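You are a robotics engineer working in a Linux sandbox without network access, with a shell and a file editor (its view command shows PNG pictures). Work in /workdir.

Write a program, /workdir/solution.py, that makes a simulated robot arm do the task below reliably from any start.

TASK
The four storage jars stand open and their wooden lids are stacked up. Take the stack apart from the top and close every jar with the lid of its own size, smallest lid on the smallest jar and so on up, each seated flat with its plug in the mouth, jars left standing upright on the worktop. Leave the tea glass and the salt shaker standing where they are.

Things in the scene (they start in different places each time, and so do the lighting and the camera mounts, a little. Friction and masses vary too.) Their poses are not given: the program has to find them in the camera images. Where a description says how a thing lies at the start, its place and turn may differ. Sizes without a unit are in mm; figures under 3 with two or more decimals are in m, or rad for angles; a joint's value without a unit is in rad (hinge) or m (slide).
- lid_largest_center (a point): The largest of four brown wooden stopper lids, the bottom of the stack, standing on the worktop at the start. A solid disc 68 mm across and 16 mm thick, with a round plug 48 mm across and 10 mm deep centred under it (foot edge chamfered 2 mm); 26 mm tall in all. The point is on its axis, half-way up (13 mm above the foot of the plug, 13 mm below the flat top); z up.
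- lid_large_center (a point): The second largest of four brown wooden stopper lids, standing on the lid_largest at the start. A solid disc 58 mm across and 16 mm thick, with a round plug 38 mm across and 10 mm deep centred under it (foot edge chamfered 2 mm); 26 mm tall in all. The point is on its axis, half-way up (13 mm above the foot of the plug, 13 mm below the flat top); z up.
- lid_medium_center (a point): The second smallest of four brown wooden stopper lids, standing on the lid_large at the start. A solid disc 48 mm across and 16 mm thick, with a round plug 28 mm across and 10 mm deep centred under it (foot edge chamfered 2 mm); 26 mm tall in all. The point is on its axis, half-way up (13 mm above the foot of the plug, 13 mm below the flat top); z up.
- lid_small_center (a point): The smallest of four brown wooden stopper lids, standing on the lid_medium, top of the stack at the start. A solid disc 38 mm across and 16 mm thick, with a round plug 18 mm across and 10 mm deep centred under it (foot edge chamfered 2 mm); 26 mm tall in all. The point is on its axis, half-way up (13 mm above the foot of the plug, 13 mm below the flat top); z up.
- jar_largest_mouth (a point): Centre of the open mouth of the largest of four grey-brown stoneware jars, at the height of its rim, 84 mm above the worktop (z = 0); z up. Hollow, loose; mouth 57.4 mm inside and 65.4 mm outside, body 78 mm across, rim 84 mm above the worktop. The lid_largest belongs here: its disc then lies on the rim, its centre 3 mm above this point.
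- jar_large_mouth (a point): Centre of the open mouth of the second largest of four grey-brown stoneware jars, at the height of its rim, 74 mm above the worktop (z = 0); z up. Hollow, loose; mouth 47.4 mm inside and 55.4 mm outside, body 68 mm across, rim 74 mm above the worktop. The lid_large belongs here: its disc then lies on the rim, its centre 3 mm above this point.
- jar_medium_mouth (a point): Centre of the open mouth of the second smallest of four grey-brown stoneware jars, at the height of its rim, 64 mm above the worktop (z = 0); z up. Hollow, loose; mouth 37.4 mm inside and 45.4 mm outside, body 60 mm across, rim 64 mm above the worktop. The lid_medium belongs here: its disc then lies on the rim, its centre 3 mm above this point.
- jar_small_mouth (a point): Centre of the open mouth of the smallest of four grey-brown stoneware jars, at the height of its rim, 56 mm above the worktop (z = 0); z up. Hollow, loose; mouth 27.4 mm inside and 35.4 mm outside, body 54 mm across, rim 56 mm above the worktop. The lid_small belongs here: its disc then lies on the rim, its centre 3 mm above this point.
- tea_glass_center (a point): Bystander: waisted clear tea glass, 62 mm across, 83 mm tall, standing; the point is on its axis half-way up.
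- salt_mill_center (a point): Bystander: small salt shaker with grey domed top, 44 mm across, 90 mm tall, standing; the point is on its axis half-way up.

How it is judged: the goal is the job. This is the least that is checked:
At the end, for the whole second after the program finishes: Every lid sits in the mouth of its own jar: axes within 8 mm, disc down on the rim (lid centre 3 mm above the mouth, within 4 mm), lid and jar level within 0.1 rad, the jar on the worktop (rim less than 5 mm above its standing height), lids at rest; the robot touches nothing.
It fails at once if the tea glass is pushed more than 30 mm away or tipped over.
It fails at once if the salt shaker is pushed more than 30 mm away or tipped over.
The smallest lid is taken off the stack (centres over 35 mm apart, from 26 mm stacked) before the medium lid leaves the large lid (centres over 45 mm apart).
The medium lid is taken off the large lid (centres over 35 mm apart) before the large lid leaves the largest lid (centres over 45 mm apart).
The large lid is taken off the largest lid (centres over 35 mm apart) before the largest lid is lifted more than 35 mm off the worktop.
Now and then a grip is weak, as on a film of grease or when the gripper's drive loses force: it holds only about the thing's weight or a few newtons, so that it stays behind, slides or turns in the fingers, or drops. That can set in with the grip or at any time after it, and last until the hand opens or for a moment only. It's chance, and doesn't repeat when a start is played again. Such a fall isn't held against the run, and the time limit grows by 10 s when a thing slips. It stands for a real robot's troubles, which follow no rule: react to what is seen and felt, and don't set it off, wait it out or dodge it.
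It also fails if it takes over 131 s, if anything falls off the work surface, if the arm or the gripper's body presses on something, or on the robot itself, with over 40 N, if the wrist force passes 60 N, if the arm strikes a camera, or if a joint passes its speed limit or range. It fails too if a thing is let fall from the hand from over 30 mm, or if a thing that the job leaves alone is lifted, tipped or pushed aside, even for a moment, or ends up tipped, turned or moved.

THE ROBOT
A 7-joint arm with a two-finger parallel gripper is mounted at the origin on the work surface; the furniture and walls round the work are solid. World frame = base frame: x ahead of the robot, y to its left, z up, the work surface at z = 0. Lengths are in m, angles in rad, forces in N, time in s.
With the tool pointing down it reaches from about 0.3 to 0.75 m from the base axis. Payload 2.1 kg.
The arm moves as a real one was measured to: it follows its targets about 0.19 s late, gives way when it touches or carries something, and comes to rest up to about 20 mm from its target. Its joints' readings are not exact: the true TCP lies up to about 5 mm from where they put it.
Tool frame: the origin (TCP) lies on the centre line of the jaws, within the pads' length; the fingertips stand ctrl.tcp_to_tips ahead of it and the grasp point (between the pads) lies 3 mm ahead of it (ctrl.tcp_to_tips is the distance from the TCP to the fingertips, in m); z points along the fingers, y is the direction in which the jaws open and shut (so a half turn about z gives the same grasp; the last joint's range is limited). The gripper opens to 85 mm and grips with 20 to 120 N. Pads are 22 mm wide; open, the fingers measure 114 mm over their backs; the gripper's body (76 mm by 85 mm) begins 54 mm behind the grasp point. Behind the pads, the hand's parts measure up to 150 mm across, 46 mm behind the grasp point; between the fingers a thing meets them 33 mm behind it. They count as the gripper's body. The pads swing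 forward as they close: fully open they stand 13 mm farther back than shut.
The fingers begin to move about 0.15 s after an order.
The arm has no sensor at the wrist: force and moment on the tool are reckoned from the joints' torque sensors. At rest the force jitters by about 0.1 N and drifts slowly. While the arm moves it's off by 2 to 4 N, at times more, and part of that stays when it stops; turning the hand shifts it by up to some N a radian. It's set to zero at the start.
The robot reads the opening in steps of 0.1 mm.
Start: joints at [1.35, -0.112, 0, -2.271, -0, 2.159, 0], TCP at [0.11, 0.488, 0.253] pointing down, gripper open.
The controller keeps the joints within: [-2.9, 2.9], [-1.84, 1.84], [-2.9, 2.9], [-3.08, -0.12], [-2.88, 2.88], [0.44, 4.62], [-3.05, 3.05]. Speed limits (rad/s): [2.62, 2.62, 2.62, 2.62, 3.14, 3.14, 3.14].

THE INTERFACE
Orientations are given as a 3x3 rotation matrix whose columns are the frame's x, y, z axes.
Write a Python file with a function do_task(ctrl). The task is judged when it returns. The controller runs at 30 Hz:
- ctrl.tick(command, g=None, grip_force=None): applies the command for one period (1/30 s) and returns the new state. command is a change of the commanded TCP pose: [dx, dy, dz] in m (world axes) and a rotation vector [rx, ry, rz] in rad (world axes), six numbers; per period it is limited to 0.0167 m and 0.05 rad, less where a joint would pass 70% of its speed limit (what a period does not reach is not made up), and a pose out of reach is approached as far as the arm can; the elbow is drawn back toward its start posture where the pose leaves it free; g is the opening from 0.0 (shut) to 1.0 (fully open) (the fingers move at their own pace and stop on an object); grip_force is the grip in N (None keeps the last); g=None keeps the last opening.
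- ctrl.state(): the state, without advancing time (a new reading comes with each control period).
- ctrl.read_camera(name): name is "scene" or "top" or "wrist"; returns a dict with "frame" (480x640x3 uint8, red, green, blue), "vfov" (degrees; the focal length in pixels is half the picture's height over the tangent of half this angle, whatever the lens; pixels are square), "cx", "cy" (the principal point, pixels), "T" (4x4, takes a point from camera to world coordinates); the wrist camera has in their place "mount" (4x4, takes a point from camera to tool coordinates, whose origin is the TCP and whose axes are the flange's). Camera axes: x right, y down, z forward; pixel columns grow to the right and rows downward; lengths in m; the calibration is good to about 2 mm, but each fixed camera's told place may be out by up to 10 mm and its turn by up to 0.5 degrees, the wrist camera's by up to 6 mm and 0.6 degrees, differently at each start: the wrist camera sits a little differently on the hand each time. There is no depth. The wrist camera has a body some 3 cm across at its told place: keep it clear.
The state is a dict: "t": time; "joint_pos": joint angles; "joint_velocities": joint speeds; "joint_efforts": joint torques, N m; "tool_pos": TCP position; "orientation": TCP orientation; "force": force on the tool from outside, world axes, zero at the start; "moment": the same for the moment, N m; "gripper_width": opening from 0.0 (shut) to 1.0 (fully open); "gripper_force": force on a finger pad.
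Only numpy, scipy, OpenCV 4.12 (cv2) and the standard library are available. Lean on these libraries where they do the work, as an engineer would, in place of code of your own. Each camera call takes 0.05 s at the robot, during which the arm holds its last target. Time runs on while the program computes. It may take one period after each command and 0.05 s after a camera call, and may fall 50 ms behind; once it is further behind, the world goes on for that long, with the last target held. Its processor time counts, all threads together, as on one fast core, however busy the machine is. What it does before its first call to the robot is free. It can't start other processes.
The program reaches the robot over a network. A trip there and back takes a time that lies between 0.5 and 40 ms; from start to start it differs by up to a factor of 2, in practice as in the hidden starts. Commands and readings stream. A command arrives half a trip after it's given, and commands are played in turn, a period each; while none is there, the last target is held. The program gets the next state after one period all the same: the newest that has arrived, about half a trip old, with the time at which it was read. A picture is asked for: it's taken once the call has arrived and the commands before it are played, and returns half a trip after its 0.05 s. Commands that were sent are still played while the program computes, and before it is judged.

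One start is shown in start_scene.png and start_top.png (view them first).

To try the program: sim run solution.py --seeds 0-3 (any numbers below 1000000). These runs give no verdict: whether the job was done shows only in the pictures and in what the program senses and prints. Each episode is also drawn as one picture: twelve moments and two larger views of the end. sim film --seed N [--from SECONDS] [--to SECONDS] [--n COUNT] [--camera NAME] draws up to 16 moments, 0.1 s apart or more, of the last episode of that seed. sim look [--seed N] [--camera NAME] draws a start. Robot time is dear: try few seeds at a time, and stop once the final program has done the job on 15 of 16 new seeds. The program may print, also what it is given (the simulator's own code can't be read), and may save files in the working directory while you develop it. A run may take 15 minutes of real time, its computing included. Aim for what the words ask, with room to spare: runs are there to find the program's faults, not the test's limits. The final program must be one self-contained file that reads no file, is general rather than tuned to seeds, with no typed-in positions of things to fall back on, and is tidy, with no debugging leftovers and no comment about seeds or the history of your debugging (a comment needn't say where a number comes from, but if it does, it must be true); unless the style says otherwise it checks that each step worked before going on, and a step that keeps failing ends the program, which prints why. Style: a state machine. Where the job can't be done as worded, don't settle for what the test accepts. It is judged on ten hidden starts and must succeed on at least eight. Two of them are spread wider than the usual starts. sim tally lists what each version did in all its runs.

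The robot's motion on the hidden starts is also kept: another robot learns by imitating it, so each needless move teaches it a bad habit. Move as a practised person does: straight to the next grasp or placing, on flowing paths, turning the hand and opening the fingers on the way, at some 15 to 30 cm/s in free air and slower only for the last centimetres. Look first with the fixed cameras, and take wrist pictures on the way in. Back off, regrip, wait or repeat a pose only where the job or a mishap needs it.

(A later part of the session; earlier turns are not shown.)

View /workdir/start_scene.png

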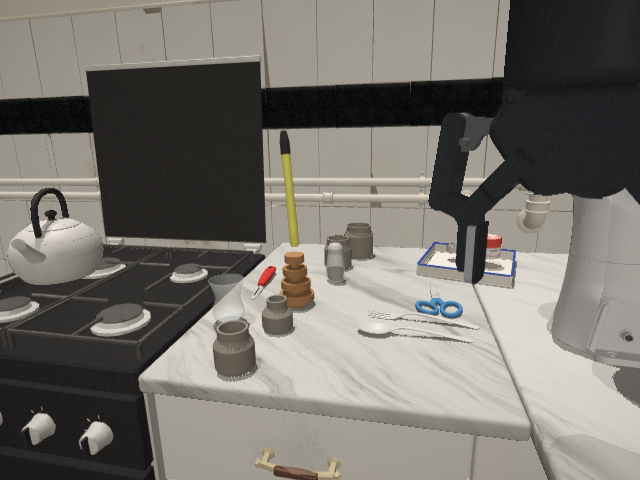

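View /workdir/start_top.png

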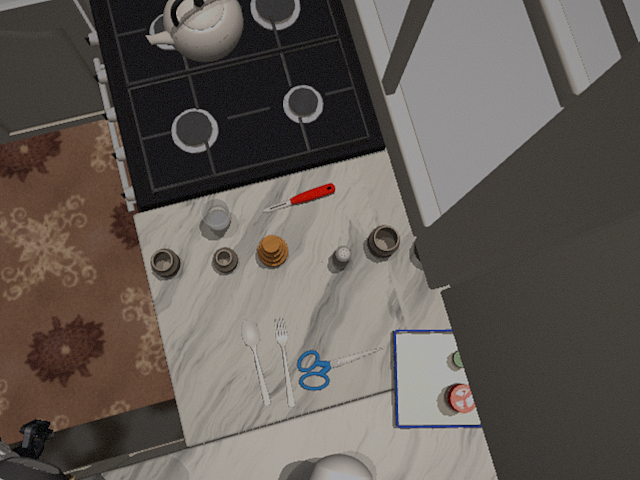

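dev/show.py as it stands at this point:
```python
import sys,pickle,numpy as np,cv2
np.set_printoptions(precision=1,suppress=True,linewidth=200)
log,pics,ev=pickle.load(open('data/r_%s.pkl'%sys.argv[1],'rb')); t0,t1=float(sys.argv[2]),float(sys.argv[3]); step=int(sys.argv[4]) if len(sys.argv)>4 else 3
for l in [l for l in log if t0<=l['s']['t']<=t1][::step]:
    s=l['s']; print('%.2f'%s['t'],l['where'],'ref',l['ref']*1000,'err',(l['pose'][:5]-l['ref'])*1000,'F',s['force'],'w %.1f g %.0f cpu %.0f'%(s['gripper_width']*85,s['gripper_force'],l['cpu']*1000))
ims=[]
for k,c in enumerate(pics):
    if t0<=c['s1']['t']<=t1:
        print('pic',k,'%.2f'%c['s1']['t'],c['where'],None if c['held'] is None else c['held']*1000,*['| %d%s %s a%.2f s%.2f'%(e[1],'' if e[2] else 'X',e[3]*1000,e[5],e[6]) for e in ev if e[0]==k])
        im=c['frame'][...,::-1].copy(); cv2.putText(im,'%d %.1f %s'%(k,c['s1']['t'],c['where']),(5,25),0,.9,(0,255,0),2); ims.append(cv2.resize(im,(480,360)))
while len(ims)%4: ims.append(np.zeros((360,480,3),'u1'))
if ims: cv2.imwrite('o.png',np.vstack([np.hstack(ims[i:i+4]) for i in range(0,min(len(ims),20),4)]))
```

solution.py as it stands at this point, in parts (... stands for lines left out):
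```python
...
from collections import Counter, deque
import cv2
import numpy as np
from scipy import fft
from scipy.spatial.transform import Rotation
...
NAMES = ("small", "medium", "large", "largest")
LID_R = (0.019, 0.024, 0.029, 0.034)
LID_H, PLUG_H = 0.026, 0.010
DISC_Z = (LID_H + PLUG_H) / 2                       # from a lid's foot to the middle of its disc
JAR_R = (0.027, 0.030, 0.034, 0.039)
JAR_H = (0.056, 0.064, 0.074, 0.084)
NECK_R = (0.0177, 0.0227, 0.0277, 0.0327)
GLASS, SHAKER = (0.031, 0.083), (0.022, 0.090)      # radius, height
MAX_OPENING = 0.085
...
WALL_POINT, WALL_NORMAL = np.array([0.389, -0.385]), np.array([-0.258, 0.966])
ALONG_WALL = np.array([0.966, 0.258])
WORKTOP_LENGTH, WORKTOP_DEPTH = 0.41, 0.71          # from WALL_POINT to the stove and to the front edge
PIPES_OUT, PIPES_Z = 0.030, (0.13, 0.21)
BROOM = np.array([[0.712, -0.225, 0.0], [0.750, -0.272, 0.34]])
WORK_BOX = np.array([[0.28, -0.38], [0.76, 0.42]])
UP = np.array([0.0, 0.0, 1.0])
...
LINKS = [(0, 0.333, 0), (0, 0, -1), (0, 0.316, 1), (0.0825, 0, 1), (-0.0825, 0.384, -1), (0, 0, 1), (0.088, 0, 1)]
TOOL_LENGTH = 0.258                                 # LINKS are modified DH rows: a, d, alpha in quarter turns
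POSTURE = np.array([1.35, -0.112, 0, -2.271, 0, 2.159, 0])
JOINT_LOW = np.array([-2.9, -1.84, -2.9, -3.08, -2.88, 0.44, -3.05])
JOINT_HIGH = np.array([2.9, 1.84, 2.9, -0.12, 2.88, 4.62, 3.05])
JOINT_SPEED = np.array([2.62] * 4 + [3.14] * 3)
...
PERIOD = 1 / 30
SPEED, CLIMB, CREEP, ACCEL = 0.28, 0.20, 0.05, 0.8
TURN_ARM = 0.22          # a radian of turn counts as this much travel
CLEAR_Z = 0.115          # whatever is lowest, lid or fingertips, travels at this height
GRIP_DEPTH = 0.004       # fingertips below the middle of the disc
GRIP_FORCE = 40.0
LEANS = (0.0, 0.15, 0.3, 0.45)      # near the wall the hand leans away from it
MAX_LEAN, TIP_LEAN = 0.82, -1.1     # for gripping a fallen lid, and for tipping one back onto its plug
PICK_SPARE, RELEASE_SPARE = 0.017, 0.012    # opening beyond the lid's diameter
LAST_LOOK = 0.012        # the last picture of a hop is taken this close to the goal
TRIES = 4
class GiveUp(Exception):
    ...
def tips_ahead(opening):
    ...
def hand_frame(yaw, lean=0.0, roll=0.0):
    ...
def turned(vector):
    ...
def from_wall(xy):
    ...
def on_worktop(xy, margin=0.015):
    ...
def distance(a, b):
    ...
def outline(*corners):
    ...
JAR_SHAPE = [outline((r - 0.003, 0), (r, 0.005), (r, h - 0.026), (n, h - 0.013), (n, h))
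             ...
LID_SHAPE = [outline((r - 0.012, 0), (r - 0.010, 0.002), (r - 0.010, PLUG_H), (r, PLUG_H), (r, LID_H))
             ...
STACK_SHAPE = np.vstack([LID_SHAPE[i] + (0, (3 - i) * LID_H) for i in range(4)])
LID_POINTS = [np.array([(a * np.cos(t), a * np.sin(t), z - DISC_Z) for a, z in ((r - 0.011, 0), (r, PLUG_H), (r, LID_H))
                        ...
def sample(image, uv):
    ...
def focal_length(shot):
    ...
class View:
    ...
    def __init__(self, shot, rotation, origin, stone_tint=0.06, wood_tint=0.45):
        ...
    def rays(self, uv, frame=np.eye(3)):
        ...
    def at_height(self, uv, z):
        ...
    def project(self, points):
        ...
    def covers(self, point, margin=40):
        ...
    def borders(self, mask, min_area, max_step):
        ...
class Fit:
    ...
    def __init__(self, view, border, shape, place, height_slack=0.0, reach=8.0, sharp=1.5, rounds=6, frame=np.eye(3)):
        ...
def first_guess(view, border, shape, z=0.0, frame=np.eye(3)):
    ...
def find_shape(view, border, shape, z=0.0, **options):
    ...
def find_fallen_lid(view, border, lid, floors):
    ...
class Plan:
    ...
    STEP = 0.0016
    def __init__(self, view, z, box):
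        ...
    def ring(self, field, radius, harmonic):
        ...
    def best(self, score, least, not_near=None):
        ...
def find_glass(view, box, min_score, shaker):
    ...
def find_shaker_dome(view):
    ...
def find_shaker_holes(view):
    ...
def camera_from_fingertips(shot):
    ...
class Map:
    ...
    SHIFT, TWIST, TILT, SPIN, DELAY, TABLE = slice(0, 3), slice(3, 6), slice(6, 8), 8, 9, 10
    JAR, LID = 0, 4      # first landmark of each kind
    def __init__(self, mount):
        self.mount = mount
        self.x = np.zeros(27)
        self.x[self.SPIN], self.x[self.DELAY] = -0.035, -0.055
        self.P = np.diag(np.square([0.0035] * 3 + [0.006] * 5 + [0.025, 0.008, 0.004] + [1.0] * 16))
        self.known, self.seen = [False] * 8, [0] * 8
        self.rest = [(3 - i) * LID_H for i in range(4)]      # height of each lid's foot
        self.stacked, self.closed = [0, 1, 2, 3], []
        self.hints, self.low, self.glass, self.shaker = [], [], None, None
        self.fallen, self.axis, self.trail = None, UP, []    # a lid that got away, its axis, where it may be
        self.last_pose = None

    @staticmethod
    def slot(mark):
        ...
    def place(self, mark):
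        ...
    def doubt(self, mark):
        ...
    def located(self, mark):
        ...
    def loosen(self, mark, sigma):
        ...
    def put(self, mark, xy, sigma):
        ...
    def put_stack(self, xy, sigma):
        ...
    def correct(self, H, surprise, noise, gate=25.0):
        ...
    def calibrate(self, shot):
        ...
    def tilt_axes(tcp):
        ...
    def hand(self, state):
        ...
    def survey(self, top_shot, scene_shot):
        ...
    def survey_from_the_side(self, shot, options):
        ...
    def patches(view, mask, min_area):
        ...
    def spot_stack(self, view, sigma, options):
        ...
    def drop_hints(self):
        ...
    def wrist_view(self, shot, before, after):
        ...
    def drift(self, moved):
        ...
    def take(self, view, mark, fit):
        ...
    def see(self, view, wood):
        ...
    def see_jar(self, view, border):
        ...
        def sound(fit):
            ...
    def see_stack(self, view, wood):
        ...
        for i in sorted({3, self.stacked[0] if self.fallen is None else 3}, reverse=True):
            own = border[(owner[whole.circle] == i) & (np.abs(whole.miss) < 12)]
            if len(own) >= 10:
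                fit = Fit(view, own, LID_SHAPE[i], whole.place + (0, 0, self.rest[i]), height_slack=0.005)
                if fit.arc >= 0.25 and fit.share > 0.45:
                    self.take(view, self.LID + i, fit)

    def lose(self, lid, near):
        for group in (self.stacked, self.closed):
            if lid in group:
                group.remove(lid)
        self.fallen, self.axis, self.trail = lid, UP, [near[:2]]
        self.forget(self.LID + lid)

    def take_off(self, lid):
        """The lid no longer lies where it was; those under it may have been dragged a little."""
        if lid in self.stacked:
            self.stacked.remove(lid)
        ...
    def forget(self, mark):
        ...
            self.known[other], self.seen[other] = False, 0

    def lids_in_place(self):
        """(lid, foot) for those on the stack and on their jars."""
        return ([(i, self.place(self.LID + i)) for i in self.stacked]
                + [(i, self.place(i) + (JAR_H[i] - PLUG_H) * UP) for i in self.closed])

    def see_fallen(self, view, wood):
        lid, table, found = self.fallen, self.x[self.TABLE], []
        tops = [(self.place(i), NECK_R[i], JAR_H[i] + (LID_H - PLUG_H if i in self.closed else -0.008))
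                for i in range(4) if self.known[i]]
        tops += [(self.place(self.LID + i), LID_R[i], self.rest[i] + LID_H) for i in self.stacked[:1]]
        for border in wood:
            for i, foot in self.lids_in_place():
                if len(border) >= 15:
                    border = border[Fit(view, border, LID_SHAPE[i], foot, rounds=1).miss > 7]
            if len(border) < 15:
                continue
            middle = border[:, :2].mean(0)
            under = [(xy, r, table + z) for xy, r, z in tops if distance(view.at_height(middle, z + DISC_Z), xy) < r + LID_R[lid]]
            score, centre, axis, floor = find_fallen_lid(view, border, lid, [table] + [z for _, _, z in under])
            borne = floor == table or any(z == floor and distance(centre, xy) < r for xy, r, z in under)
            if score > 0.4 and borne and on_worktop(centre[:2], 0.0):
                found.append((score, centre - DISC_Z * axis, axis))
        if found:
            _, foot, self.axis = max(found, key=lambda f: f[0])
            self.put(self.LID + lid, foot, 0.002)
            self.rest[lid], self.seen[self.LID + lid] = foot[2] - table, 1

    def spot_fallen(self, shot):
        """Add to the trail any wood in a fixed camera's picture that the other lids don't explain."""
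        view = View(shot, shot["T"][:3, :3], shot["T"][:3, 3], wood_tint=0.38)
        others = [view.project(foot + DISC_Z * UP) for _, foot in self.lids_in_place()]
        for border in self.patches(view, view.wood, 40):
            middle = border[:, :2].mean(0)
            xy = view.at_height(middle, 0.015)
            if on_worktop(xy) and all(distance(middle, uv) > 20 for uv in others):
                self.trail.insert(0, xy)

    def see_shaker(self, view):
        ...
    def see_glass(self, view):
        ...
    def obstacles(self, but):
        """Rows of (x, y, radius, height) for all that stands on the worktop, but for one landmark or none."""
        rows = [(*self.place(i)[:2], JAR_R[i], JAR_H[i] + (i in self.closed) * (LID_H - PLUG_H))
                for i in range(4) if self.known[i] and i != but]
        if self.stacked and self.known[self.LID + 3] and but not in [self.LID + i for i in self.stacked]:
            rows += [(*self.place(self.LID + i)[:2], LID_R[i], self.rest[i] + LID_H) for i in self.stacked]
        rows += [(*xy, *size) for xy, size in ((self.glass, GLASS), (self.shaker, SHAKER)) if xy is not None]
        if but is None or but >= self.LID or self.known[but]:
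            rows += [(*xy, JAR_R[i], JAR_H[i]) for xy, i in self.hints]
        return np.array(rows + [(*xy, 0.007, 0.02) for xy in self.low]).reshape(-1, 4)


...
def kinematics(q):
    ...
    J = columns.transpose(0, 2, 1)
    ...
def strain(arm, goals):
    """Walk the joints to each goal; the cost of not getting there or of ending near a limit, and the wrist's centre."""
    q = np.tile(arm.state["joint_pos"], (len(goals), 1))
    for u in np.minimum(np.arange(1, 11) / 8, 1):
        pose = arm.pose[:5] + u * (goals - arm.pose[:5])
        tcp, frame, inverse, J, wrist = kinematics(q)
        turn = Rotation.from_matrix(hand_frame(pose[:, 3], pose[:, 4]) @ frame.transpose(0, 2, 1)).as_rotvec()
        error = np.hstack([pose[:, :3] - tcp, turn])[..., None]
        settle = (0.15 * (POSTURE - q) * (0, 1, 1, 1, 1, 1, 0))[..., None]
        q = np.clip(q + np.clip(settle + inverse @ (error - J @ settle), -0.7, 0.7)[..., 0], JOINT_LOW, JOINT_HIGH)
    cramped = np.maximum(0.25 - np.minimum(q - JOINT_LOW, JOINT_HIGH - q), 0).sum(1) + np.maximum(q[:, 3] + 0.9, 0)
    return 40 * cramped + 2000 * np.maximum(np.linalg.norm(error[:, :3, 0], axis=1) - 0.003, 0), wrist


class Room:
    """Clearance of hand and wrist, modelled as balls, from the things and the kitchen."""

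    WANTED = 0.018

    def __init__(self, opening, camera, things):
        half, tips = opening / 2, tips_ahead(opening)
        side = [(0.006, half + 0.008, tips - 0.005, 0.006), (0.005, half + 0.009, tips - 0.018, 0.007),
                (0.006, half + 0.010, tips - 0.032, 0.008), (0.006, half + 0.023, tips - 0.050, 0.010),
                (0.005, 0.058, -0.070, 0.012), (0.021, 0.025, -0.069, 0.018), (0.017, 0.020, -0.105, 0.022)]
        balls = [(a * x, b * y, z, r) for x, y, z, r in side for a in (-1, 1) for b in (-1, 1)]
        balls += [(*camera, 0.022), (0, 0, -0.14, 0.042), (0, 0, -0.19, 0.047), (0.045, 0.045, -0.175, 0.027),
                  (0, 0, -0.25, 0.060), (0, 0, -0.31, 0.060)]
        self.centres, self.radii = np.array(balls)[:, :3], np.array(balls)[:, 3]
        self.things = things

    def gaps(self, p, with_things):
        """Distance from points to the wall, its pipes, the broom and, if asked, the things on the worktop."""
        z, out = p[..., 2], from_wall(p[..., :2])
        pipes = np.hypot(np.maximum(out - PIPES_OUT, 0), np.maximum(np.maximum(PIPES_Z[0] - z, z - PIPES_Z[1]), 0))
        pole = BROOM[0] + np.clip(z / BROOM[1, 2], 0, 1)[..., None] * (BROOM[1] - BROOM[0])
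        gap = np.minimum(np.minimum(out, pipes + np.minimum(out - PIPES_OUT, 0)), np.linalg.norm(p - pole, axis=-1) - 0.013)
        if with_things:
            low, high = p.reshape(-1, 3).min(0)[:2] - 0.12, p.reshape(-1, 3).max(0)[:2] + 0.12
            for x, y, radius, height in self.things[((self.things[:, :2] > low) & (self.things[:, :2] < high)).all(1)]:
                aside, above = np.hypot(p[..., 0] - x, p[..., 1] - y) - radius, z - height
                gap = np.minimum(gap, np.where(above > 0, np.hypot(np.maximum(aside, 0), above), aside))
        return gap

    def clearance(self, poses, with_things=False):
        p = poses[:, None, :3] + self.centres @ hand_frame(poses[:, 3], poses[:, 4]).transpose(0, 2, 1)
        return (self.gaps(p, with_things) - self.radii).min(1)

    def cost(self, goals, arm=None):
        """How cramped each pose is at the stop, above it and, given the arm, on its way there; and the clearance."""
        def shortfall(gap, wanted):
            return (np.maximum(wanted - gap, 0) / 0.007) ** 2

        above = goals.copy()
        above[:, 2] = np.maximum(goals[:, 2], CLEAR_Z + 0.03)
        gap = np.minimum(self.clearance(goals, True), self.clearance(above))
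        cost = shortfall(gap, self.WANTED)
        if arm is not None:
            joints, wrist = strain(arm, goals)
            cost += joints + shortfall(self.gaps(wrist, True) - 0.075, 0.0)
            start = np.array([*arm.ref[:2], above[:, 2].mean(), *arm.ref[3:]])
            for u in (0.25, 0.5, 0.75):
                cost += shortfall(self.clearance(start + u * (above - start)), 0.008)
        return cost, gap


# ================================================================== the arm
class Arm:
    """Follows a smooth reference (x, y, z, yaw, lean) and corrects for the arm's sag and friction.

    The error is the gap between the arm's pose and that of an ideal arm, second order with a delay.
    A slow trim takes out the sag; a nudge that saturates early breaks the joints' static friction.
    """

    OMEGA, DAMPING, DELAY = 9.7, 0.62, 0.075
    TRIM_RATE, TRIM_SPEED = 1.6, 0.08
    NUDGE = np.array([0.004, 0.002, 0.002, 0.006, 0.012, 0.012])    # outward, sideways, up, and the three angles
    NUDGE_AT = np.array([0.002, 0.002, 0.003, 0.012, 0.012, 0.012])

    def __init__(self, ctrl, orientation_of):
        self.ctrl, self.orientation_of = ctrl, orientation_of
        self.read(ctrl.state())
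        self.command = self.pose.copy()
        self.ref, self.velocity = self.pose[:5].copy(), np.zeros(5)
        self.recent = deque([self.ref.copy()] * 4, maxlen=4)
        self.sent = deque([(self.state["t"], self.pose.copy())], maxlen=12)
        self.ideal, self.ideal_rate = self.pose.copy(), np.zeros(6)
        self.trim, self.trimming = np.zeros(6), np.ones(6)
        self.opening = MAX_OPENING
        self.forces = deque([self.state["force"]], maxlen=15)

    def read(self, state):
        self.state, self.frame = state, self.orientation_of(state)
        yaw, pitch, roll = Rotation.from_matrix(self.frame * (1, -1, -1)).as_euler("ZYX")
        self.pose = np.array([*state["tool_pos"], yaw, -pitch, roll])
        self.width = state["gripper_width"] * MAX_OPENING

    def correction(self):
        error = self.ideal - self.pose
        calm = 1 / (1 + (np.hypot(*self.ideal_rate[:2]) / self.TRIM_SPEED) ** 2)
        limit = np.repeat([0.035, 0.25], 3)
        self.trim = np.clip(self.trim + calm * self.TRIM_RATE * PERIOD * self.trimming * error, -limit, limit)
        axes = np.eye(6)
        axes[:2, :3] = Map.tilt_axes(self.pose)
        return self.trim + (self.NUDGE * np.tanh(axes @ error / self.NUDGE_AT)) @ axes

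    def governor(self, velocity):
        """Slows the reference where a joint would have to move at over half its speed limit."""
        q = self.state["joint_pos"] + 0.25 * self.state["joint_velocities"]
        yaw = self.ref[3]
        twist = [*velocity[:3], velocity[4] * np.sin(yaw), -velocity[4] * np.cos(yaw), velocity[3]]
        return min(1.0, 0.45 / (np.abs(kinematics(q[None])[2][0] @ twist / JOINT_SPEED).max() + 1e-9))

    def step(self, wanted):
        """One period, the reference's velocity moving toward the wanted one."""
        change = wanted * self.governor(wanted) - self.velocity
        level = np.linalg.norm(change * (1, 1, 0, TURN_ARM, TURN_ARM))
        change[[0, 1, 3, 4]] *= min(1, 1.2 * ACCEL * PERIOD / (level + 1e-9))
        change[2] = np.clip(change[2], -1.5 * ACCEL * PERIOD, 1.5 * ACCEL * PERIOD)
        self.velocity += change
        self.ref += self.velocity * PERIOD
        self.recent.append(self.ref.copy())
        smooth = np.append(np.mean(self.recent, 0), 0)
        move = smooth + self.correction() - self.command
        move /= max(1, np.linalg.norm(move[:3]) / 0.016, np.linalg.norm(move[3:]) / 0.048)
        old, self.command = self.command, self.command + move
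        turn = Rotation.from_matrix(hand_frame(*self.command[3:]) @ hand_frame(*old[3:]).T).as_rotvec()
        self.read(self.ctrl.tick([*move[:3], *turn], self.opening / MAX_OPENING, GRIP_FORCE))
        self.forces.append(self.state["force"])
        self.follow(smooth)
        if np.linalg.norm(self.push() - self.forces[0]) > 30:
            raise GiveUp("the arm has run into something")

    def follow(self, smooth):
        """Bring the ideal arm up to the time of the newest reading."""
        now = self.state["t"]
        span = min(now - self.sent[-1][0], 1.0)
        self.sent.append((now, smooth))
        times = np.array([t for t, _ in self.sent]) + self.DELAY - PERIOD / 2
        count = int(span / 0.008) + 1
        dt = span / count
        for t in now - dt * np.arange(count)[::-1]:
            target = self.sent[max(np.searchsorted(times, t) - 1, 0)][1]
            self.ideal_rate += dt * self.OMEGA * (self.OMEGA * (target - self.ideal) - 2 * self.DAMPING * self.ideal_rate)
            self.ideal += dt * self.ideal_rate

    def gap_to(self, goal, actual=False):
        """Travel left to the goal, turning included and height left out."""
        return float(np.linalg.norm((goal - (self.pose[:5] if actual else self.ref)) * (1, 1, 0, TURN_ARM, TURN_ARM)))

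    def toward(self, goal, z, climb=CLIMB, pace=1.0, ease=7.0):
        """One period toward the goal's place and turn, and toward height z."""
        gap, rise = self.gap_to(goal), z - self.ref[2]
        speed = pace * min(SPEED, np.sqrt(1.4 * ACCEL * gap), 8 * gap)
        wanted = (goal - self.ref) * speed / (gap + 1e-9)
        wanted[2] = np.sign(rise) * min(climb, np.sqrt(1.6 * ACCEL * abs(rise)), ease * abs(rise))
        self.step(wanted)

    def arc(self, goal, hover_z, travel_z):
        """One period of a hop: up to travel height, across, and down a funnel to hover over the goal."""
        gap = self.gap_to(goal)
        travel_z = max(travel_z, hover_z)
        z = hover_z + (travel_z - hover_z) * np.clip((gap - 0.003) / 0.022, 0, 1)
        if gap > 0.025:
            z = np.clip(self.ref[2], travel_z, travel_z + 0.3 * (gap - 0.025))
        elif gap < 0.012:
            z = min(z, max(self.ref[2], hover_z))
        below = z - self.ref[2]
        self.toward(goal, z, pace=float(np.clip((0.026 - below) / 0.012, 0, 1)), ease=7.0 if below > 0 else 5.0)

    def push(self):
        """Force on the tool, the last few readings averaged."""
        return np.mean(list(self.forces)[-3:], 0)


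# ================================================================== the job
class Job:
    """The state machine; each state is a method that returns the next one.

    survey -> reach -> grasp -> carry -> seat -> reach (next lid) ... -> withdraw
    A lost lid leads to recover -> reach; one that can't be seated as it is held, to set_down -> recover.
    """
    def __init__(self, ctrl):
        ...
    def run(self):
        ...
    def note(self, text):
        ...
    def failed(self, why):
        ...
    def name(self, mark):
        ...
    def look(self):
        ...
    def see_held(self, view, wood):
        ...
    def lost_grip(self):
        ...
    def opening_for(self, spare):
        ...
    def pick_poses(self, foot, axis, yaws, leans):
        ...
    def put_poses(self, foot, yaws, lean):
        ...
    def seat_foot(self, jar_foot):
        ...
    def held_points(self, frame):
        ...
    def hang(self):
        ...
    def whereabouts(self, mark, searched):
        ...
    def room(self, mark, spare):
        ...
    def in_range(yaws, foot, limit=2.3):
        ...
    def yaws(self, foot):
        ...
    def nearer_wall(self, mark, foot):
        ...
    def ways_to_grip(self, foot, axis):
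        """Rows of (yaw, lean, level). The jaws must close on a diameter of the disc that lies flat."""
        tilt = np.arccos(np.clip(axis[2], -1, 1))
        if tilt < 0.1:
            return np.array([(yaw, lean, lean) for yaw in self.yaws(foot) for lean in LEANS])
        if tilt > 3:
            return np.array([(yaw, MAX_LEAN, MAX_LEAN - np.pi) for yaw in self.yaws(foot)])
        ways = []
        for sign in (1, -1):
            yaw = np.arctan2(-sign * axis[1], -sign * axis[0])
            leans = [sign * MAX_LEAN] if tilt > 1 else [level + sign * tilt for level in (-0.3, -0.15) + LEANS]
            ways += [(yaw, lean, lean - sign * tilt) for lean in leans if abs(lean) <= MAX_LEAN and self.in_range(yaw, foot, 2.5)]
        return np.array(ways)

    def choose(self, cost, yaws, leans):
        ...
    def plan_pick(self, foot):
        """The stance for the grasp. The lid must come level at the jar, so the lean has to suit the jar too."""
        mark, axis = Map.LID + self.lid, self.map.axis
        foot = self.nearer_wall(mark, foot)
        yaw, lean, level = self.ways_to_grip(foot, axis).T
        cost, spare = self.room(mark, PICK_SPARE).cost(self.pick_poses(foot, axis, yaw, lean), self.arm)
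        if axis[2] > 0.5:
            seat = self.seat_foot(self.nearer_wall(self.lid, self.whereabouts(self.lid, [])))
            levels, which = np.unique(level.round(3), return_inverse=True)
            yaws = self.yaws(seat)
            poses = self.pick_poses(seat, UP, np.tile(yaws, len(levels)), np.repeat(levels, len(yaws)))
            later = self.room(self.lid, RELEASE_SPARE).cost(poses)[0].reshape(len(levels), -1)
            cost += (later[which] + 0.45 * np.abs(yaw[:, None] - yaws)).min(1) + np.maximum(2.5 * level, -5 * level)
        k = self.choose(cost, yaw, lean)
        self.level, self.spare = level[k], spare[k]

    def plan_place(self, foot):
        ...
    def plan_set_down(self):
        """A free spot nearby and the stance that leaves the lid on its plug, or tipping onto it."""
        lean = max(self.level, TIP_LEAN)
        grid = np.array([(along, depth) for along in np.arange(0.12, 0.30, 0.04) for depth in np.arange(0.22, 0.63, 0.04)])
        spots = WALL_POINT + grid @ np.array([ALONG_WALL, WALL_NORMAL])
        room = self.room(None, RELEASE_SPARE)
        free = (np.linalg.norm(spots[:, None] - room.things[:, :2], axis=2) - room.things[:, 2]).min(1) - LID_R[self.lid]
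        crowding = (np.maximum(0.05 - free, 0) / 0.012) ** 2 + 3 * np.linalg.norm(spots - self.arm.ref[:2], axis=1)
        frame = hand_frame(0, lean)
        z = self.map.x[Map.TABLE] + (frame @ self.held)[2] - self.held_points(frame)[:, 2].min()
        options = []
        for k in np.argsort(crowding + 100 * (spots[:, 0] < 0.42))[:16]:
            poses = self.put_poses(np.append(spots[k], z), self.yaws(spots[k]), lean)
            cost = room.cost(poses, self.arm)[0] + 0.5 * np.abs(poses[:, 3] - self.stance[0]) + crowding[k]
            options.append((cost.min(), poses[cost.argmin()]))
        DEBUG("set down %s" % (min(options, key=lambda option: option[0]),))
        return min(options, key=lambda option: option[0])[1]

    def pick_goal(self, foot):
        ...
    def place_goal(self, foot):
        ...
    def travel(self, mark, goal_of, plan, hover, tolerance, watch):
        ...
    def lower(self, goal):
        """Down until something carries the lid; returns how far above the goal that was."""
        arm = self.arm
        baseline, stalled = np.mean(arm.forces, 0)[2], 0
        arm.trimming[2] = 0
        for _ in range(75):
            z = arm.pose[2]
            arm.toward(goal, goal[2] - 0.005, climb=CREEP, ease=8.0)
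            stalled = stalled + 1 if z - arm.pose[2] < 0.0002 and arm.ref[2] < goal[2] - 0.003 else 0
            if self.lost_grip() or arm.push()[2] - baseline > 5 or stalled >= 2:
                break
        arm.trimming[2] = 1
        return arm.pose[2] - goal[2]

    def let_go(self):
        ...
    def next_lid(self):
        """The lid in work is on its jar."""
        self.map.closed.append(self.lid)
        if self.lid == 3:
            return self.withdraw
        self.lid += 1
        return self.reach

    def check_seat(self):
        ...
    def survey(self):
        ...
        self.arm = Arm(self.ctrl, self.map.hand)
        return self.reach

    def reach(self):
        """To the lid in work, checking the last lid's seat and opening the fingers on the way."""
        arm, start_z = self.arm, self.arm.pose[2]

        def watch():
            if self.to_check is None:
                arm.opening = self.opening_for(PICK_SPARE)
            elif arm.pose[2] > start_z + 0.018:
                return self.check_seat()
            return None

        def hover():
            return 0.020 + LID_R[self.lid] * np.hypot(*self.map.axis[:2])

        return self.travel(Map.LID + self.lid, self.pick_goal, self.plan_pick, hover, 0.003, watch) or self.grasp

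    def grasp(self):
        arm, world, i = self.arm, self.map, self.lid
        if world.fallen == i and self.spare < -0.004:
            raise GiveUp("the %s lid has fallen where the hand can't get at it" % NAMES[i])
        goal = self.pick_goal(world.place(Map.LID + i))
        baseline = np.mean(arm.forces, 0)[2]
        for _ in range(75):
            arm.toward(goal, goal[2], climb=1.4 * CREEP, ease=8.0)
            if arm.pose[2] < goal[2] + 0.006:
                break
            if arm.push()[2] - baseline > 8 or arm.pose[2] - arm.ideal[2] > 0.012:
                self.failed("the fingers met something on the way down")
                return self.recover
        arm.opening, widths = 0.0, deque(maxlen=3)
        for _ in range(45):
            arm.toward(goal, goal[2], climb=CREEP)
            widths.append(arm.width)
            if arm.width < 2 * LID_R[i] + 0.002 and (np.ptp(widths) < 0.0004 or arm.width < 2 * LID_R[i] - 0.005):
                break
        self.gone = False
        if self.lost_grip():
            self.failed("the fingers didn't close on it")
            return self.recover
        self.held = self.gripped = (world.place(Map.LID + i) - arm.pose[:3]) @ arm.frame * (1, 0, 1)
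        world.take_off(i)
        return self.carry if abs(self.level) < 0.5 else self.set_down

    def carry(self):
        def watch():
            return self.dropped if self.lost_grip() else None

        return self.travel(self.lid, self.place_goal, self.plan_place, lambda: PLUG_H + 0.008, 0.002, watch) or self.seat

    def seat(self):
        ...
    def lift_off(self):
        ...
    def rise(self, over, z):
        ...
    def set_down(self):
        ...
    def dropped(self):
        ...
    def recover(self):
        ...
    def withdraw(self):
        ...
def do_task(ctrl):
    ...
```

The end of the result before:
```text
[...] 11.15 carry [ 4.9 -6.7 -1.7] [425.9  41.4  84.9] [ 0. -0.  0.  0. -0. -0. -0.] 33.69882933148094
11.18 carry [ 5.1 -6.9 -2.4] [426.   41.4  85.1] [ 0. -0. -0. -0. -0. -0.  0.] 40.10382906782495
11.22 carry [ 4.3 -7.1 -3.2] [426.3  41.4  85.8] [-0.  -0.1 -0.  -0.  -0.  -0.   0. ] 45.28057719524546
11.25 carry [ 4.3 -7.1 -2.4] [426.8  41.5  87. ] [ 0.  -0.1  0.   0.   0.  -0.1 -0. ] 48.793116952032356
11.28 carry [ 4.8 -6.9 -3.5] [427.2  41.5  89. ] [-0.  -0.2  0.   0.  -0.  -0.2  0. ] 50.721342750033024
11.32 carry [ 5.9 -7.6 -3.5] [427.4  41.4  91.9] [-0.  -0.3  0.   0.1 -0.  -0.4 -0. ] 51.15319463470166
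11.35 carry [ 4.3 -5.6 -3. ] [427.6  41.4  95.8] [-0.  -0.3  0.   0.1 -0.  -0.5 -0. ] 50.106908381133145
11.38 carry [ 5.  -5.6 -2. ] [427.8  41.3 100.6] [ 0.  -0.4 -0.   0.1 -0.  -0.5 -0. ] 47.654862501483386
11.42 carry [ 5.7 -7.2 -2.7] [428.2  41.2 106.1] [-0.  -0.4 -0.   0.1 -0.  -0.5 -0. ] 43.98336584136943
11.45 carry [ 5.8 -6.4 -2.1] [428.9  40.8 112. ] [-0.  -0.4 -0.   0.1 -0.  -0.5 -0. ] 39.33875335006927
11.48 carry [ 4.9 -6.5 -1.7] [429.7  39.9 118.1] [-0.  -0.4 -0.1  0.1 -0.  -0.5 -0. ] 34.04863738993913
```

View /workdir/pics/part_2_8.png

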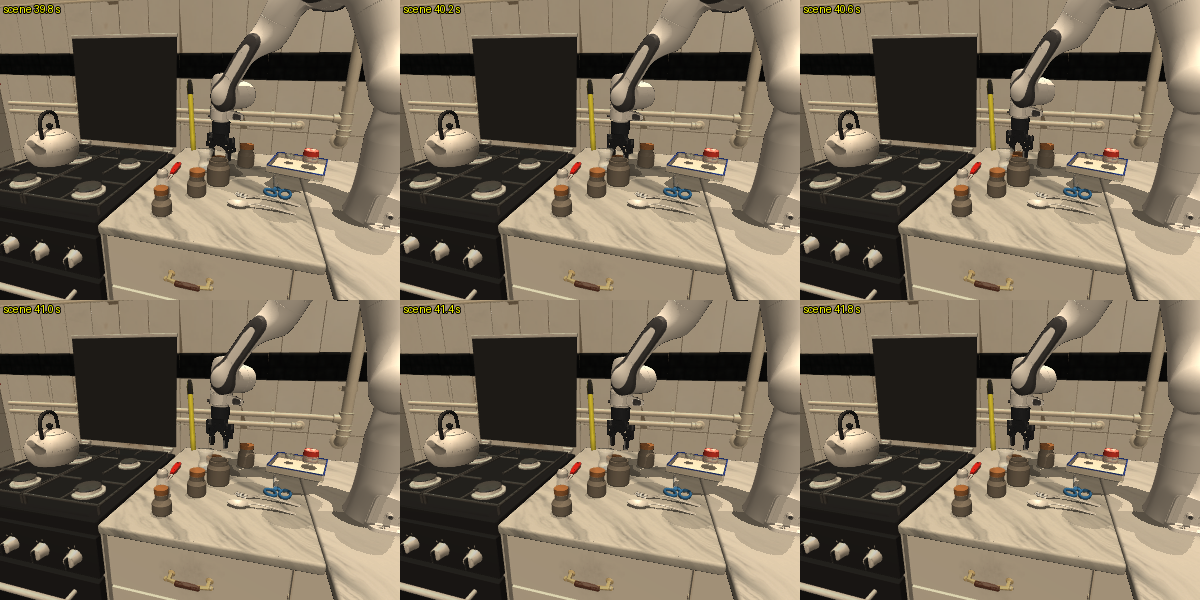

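```bash
cd /workdir && python3 dev/show.py 26823 12.5 23 10 | cut -c1-200
```

View /workdir/o.png

```text
12.51 carry ref [ 531.4 -151.2   85.4    0.    -0. ] err [ 1.1  0.7 -3.   0.1  1.2] F [-1.8  7.1 -0.1] w 46.1 g 41 cpu 34
12.84 carry ref [ 530.2 -144.9  135.6    0.    -0. ] err [  2.9  -6.8 -51.4  -3.2   5.4] F [-3.   7.2 -3.1] w 46.1 g 41 cpu 4
13.18 recover ref [516.2 -74.  151.7   0.   -0. ] err [ 20.2 -66.8 -19.2   6.8  14.9] F [ 0.2  6.4 -0.8] w 24.3 g 0 cpu 4
13.51 recover ref [514.4 -65.2 160.6   0.   -0. ] err [11.2 -1.4 -5.9  9.9 10.5] F [-1.4  8.7  0.6] w 47.4 g 0 cpu 0
14.08 reach ref [562.1 -39.5 160.6   0.   -0. ] err [-44.1 -22.4   0.7  -3.7  11.5] F [-2.3  9.2 -1.8] w 65.0 g 0 cpu 6
14.42 reach ref [625.7   1.2 158.    0.   -0. ] err [-65.2 -39.9  13.7   6.4  19.3] F [-2.3  7.1 -0.6] w 65.0 g 0 cpu 2
14.92 reach ref [636.8   8.3 155.1   0.   -0. ] err [-3.1 -0.4  1.   8.5  8.1] F [-1.1  7.8 -0.4] w 65.0 g 0 cpu 11
15.25 reach ref [609.7 -29.3 155.   -0.    0. ] err [28.4 37.   0.9  5.4  7.1] F [-1.4  8.2  1.2] w 65.0 g 0 cpu 4
15.67 reach ref [ 556.6 -101.8  155.1   -0.     0. ] err [ 44.8  49.8  -2.8 -14.3 -20.5] F [-1.5  8.3 -0.6] w 65.0 g 0 cpu 5
16.08 reach ref [ 538.8 -148.1  143.2   -4.7   24. ] err [  9.5  29.2  12.5  -2.3 -39.1] F [-1.   7.8 -0.5] w 65.0 g 0 cpu 0
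16.42 reach ref [ 534.8 -154.5  143.2  -58.1  297.7] err [   5.7    4.4    2.5   45.4 -250.7] F [-1.5  8.3  0. ] w 65.0 g 0 cpu 1
16.75 reach ref [ 531.9 -153.   143.2  -98.8  506.5] err [  11.1   -5.1   -5.2   28.5 -181.6] F [-2.3  8.4 -2.1] w 65.0 g 0 cpu 4
17.08 reach ref [ 531.3 -152.6  143.2 -107.7  552.1] err [ -5.6   4.8  -0.5   5.8 -55.9] F [-0.9 10.  -3.5] w 65.0 g 0 cpu 4
17.42 reach ref [ 530.5 -152.2  142.9 -119.1  610.5] err [ -7.4  -0.2   5.3   6.1 -45.5] F [-1.6  8.6 -4.3] w 65.0 g 0 cpu 3
17.75 reach ref [ 529.6 -151.8  141.7 -131.   671.1] err [ -2.8   1.1   3.7   8.7 -55.8] F [-1.8  8.5 -4.3] w 65.0 g 0 cpu 3
18.08 reach ref [ 528.2 -151.   132.5 -150.3  770.5] err [ -1.2  -2.6   7.6  17.4 -94.9] F [-0.5  7.9 -4.5] w 65.0 g 0 cpu 5
18.50 reach ref [ 528.4 -150.   104.2 -159.4  817. ] err [ -0.6  -1.3  18.    7.1 -16. ] F [-0.2  9.  -4.4] w 65.0 g 0 cpu 72
18.83 reach ref [ 531.2 -149.8  130.9 -159.5  685.7] err [ -4.1  -0.9 -26.8  19.  128.9] F [-2.9  9.5 -5.5] w 65.0 g 0 cpu 1
19.17 reach ref [ 534.1 -149.7  133.9 -159.6  550.9] err [ -3.3  -0.5  -8.2  19.  138.8] F [-1.5  8.8 -4. ] w 65.0 g 0 cpu 4
19.50 reach ref [ 535.  -149.6  134.4 -159.6  507.8] err [ 7.9 -1.1  2.2  8.9 89.7] F [-1.2 10.6 -3.5] w 65.0 g 0 cpu 4
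19.83 reach ref [ 536.6 -149.6  135.1 -159.7  435.5] err [ 4.3 -6.8 -3.9  7.1 84. ] F [-2.2  9.  -4.1] w 65.0 g 0 cpu 2
20.17 reach ref [ 540.7 -149.3  135.5 -159.8  241.7] err [ -3.    2.1  -0.4   0.8 190. ] F [-1.1  8.  -2.5] w 65.0 g 0 cpu 2
20.50 reach ref [ 545.5 -149.1  124.5 -160.    21.2] err [-14.2   4.7  14.3  -5.2 192. ] F [-3.6  8.3 -1.3] w 65.0 g 0 cpu 5
20.92 reach ref [ 543.2 -149.2  110.2 -160.     0.9] err [ 4.3  0.1 12.7 -4.9 20.5] F [-0.8  9.  -0.3] w 65.0 g 0 cpu 11
21.25 reach ref [ 539.1 -149.4  105.6 -160.     0. ] err [ 6.  -0.4 -2.8 -4.9 -9.8] F [-0.5  7.8 -0.4] w 65.0 g 0 cpu 4
21.58 grasp ref [ 538.9 -149.4   94.3 -160.     0. ] err [  0.8  -1.6   8.8  -3.2 -14.5] F [-1.1  8.1 -0.8] w 65.0 g 0 cpu 0
21.92 grasp ref [ 538.9 -149.4   85.1 -160.     0. ] err [-1.2  1.8 12.4 -1.4 -4. ] F [-1.9  6.7  1.5] w 65.0 g 0 cpu 4
22.25 grasp ref [ 538.9 -149.4   84.7 -160.     0. ] err [-2.5 -0.2  0.3 -1.3 -6.1] F [-1.7  9.2  0.8] w 63.6 g 0 cpu 3
22.58 carry ref [ 538.9 -149.4   98.  -160.     0. ] err [  0.1   0.8 -13.1  -0.2  -0.8] F [-0.4  9.4 -1. ] w 46.1 g 41 cpu 6
22.92 carry ref [ 534.6 -131.   144.9 -160.     0. ] err [  7.1 -20.4 -51.1  -0.1   7. ] F [-0.9  8.5 -2.6] w 46.1 g 41 cpu 2
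pic 14 13.59 recover None | 7 [-0.2 -2.5  0.1] a0.58 s0.88 | 3 [ 0.2 -0.9  0.2] a0.67 s0.80 | 2 [ 0.  -1.2 -0.7] a0.42 s0.79
pic 15 13.68 recover None
pic 16 13.78 reach None | 7 [ 0.1  1.3 -0.1] a0.58 s0.88 | 3 [-0.1  1.2  0.2] a0.79 s0.78 | 2 [ 0.1  0.7 -0.1] a0.42 s0.77
pic 17 14.57 reach None | 7 [-0.8 -0.8 -0.9] a0.58 s0.77
pic 18 14.85 reach None | 7 [-0.8  0.3  2.2] a0.42 s0.84
pic 19 15.50 reach None | 7 [-1.1 -0.5  3. ] a0.50 s0.81
pic 20 15.88 reach None | 7 [0.2 0.6 0.7] a0.58 s0.80
pic 21 18.43 reach None | 7 [5.3 1.8 3.1] a0.71 s0.86 | 2 [ 2.8 -3.2 -5. ] a0.33 s0.82
pic 22 20.85 reach None | 7 [-4.5 -0.4 -1.5] a0.58 s0.86 | 2 [-0.2  1.  -2.6] a0.33 s0.89
```

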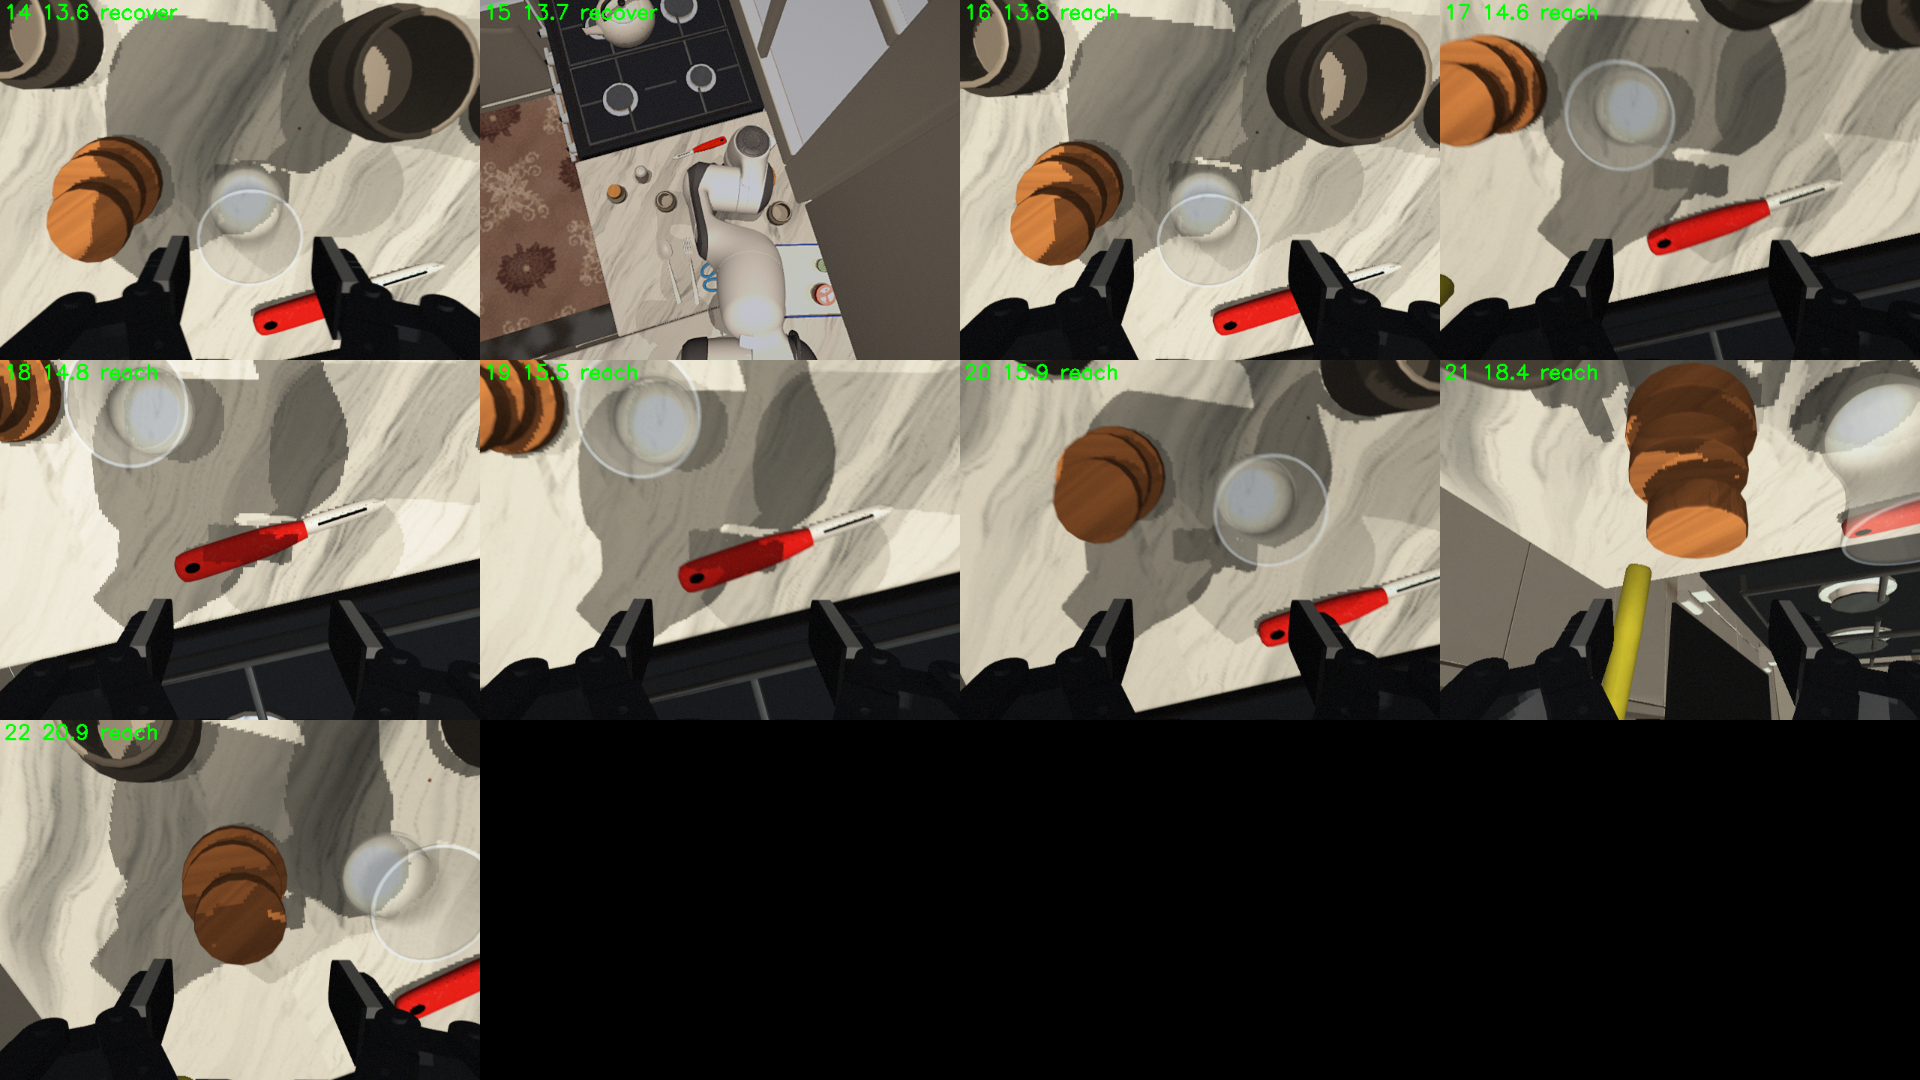

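```bash
cd /workdir && cp solution.py dev/v12.py && python3 - <<'E'
s=open('solution.py').read()
def rep(a,b):
    global s
    assert s.count(a)==1,(s.count(a),a); s=s.replace(a,b)
rep('''        if np.linalg.norm(self.push() - self.forces[0]) > 30:
''','''        forces = np.array(self.forces)
        if np.linalg.norm(np.median(forces[-3:], 0) - np.median(forces[:5], 0)) > 28:
''')
rep("np.mean(arm.forces, 0)[2], 0","np.median(arm.forces, 0)[2], 0")
rep("baseline = np.mean(arm.forces, 0)[2]","baseline = np.median(arm.forces, 0)[2]")
# stay-behind
rep('''        self.last_pose = None

    @staticmethod
    def slot''','''        self.left, self.waiting = None, {}                   # where it last stood; fallen lids put off till later
        self.last_pose = None

    @staticmethod
    def slot''')
rep('''        self.fallen, self.axis, self.trail = lid, UP, [near[:2]]
        self.forget(self.LID + lid)
''','''        self.fallen, self.axis, self.trail = lid, UP, [near[:2]]
        self.forget(self.LID + lid)

    def put_off(self, lid):
        self.waiting[lid] = (self.place(self.LID + lid) + DISC_Z * self.axis)[:2]
        self.fallen, self.axis, self.trail = None, UP, []
''')
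rep('''    def lose(self, lid, near):
''','''    def lose(self, lid, near):
        upright = self.known[self.LID + lid] and self.axis[2] > 0.99 and lid not in self.waiting
        self.left = self.place(self.LID + lid) if upright else None
        self.waiting.pop(lid, None)
''')
rep('''        for border in wood:
            for i, foot in self.lids_in_place():''','''        if wood and self.left is not None and self.stayed_behind(view, np.vstack(wood)):
            return
        for border in wood:
            for i, foot in self.lids_in_place():''')
rep('''    def see_fallen(self, view, wood):''','''    def stayed_behind(self, view, border):
        """Whether the lost lid stands about where it was gripped."""
        lid = self.fallen
        for i, foot in self.lids_in_place():
            border = border[Fit(view, border, LID_SHAPE[i], foot, rounds=1).miss > 5] if len(border) >= 15 else border
        if len(border) < 15:
            return False
        fit = Fit(view, border, LID_SHAPE[lid], self.left, height_slack=0.003, reach=40.0, sharp=2.0, rounds=10)
        if fit.arc < 0.35 or distance(fit.place, self.left) > 0.025 or abs(fit.place[2] - self.left[2]) > 0.004:
            return False
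        self.put(self.LID + lid, fit.place, 0.002)
        self.axis, self.rest[lid], self.seen[self.LID + lid] = UP, self.left[2] - self.x[self.TABLE], 1
        return True

    def see_fallen(self, view, wood):''')
rep('''            if on_worktop(xy) and all(distance(middle, uv) > 20 for uv in others):''',
'''            if on_worktop(xy) and all(distance(middle, uv) > 20 for uv in others) and all(distance(xy, p) > 0.015 for p in self.low):''')
rep('''        if but is None or but >= self.LID or self.known[but]:''','''        rows += [(*xy, LID_R[i], 2 * LID_R[i]) for i, xy in self.waiting.items()]
        if but is None or but >= self.LID or self.known[but]:''')
# cramped lids
rep('''            return np.array([(yaw, MAX_LEAN, MAX_LEAN - np.pi) for yaw in self.yaws(foot)])''',
'''            return np.array([(yaw, lean, lean - np.pi) for yaw in self.yaws(foot) for lean in (0.0, 0.4, MAX_LEAN)])''')
rep('''            leans = [sign * MAX_LEAN] if tilt > 1 else''','''            leans = [0.0, sign * 0.4, sign * MAX_LEAN] if tilt > 1 else''')
rep('''        k = self.choose(cost, yaw, lean)
        self.level''','''        else:
            cost += 6 * (np.abs(lean) < MAX_LEAN)
        k = self.choose(cost, yaw, lean)
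        self.level''')
rep('''        """A free spot nearby and the stance that leaves the lid on its plug, or tipping onto it."""
        lean = max(self.level, TIP_LEAN)
''','''        """A free spot nearby and the stance that leaves the lid on its plug, or tipping onto it.

        A lid taken upside down from a tight spot can't be turned that far, and is put down as it was.
        """
        lean = np.clip(self.level, TIP_LEAN, MAX_LEAN) if self.level > MAX_LEAN - np.pi - 0.1 else self.level + np.pi
''')
rep('''        self.map.closed.append(self.lid)
        if self.lid == 3:
            return self.withdraw
        self.lid += 1
        return self.reach
''','''        world = self.map
        world.closed.append(self.lid)
        if world.stacked:
            self.lid = world.stacked[0]
        elif world.waiting:
            self.lid = min(world.waiting)
            world.lose(self.lid, world.waiting[self.lid])
        else:
            return self.withdraw
        return self.reach
''')
rep('''        def watch():
            if self.to_check is None:
                arm.opening = self.opening_for(PICK_SPARE)
            elif arm.pose[2] > start_z + 0.018:
                return self.check_seat()
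            return None
''','''        def watch():
            if self.to_check is not None:
                return self.check_seat() if arm.pose[2] > start_z + 0.018 else None
            arm.opening = self.opening_for(PICK_SPARE)
            planned = world.fallen == self.lid and world.located(Map.LID + self.lid) and not self.chores
            return self.put_off if planned and self.spare < -0.005 else None
''')
rep("arm, start_z = self.arm, self.arm.pose[2]","arm, world, start_z = self.arm, self.map, self.arm.pose[2]")
rep("np.hypot(*self.map.axis[:2])","np.hypot(*world.axis[:2])")
rep('''    def grasp(self):
        arm, world, i = self.arm, self.map, self.lid
        if world.fallen == i and self.spare < -0.004:
            raise GiveUp("the %s lid has fallen where the hand can't get at it" % NAMES[i])
''','''    def put_off(self):
        """No room for the hand at a fallen lid; there may be once the rest of the stack is gone."""
        world = self.map
        if not world.stacked or world.rest[self.lid] > 0.04:
            raise GiveUp("the %s lid has fallen where the hand can't get at it" % NAMES[self.lid])
        self.failed("no room to grip it yet")
        world.put_off(self.lid)
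        self.lid = world.stacked[0]
        return self.reach

    def grasp(self):
        arm, world, i = self.arm, self.map, self.lid
''')
rep('''    A lost lid leads to recover -> reach; one that can't be seated as it is held, to set_down -> recover.
''','''    A lost lid leads to dropped -> recover -> reach, and to put_off if there is no room to grip it.
    A plug that catches on the rim leads to lift_off -> carry; a lid held askew, to set_down -> recover.
''')
open('solution.py','w').write(s)
E
cat > dev/t10.py <<'E'
import sys; sys.path.insert(0,'.')
from solution import *
import pickle
np.set_printoptions(precision=1,suppress=True,linewidth=190)
log,pics,ev=pickle.load(open('data/r_26823.pkl','rb'))
m=Map(pics[2]['mount']); m.calibrate(pics[2]); m.survey(pics[0],pics[1])
for k,c in enumerate(pics):
    if c['name']!='wrist' or k<3: continue
    if c['held'] is not None and c['lid'] in m.stacked: m.take_off(c['lid'])
    if c['held'] is not None and m.fallen is not None: m.take_off(c['lid'])
    if c['where']=='recover':
        if c['lid'] in m.stacked: m.take_off(c['lid'])
        m.lose(c['lid'],c['s0']['tool_pos'])
    v=m.wrist_view(c,c['s0'],c['s1']); m.see(v,v.borders(v.wood,900,5) if c['held'] is None else [])
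    if m.fallen is not None: print(k,c['where'],m.fallen,m.known[4+m.fallen],m.place(4+m.fallen)*1000,m.axis,m.left*1000)
E
python3 dev/t10.py
```

```text
14 recover 1 False [ 531.4 -152.4   51. ] [0. 0. 1.] [ 531.4 -151.2   50.8]
16 reach 1 False [ 531.4 -151.9   51. ] [0. 0. 1.] [ 531.4 -151.2   50.8]
17 reach 1 False [ 531.2 -152.    50.9] [0. 0. 1.] [ 531.4 -151.2   50.8]
18 reach 1 False [ 530.8 -152.2   51.1] [0. 0. 1.] [ 531.4 -151.2   50.8]
19 reach 1 False [ 530.5 -152.5   51.6] [0. 0. 1.] [ 531.4 -151.2   50.8]
20 reach 1 True [ 539.8 -150.9   50.8] [0. 0. 1.] [ 531.4 -151.2   50.8]
21 reach 1 True [ 544.2 -149.    50.2] [0. 0. 1.] [ 531.4 -151.2   50.8]
22 reach 1 True [ 539.8 -149.4   50.2] [0. 0. 1.] [ 531.4 -151.2   50.8]
28 recover 2 False [ 531.4 -153.2   26. ] [0. 0. 1.] [ 530.9 -153.2   26.2]
30 reach 2 False [ 531.3 -153.4   25.9] [0. 0. 1.] [ 530.9 -153.2   26.2]
31 reach 2 True [ 546.8 -153.8   25.3] [ 0. -0.  1.] [ 530.9 -153.2   26.2]
32 reach 2 True [ 546.8 -154.2   26.2] [0. 0. 1.] [ 530.9 -153.2   26.2]
33 reach 2 True [ 546.5 -151.6   26.1] [0. 0. 1.] [ 530.9 -153.2   26.2]
```

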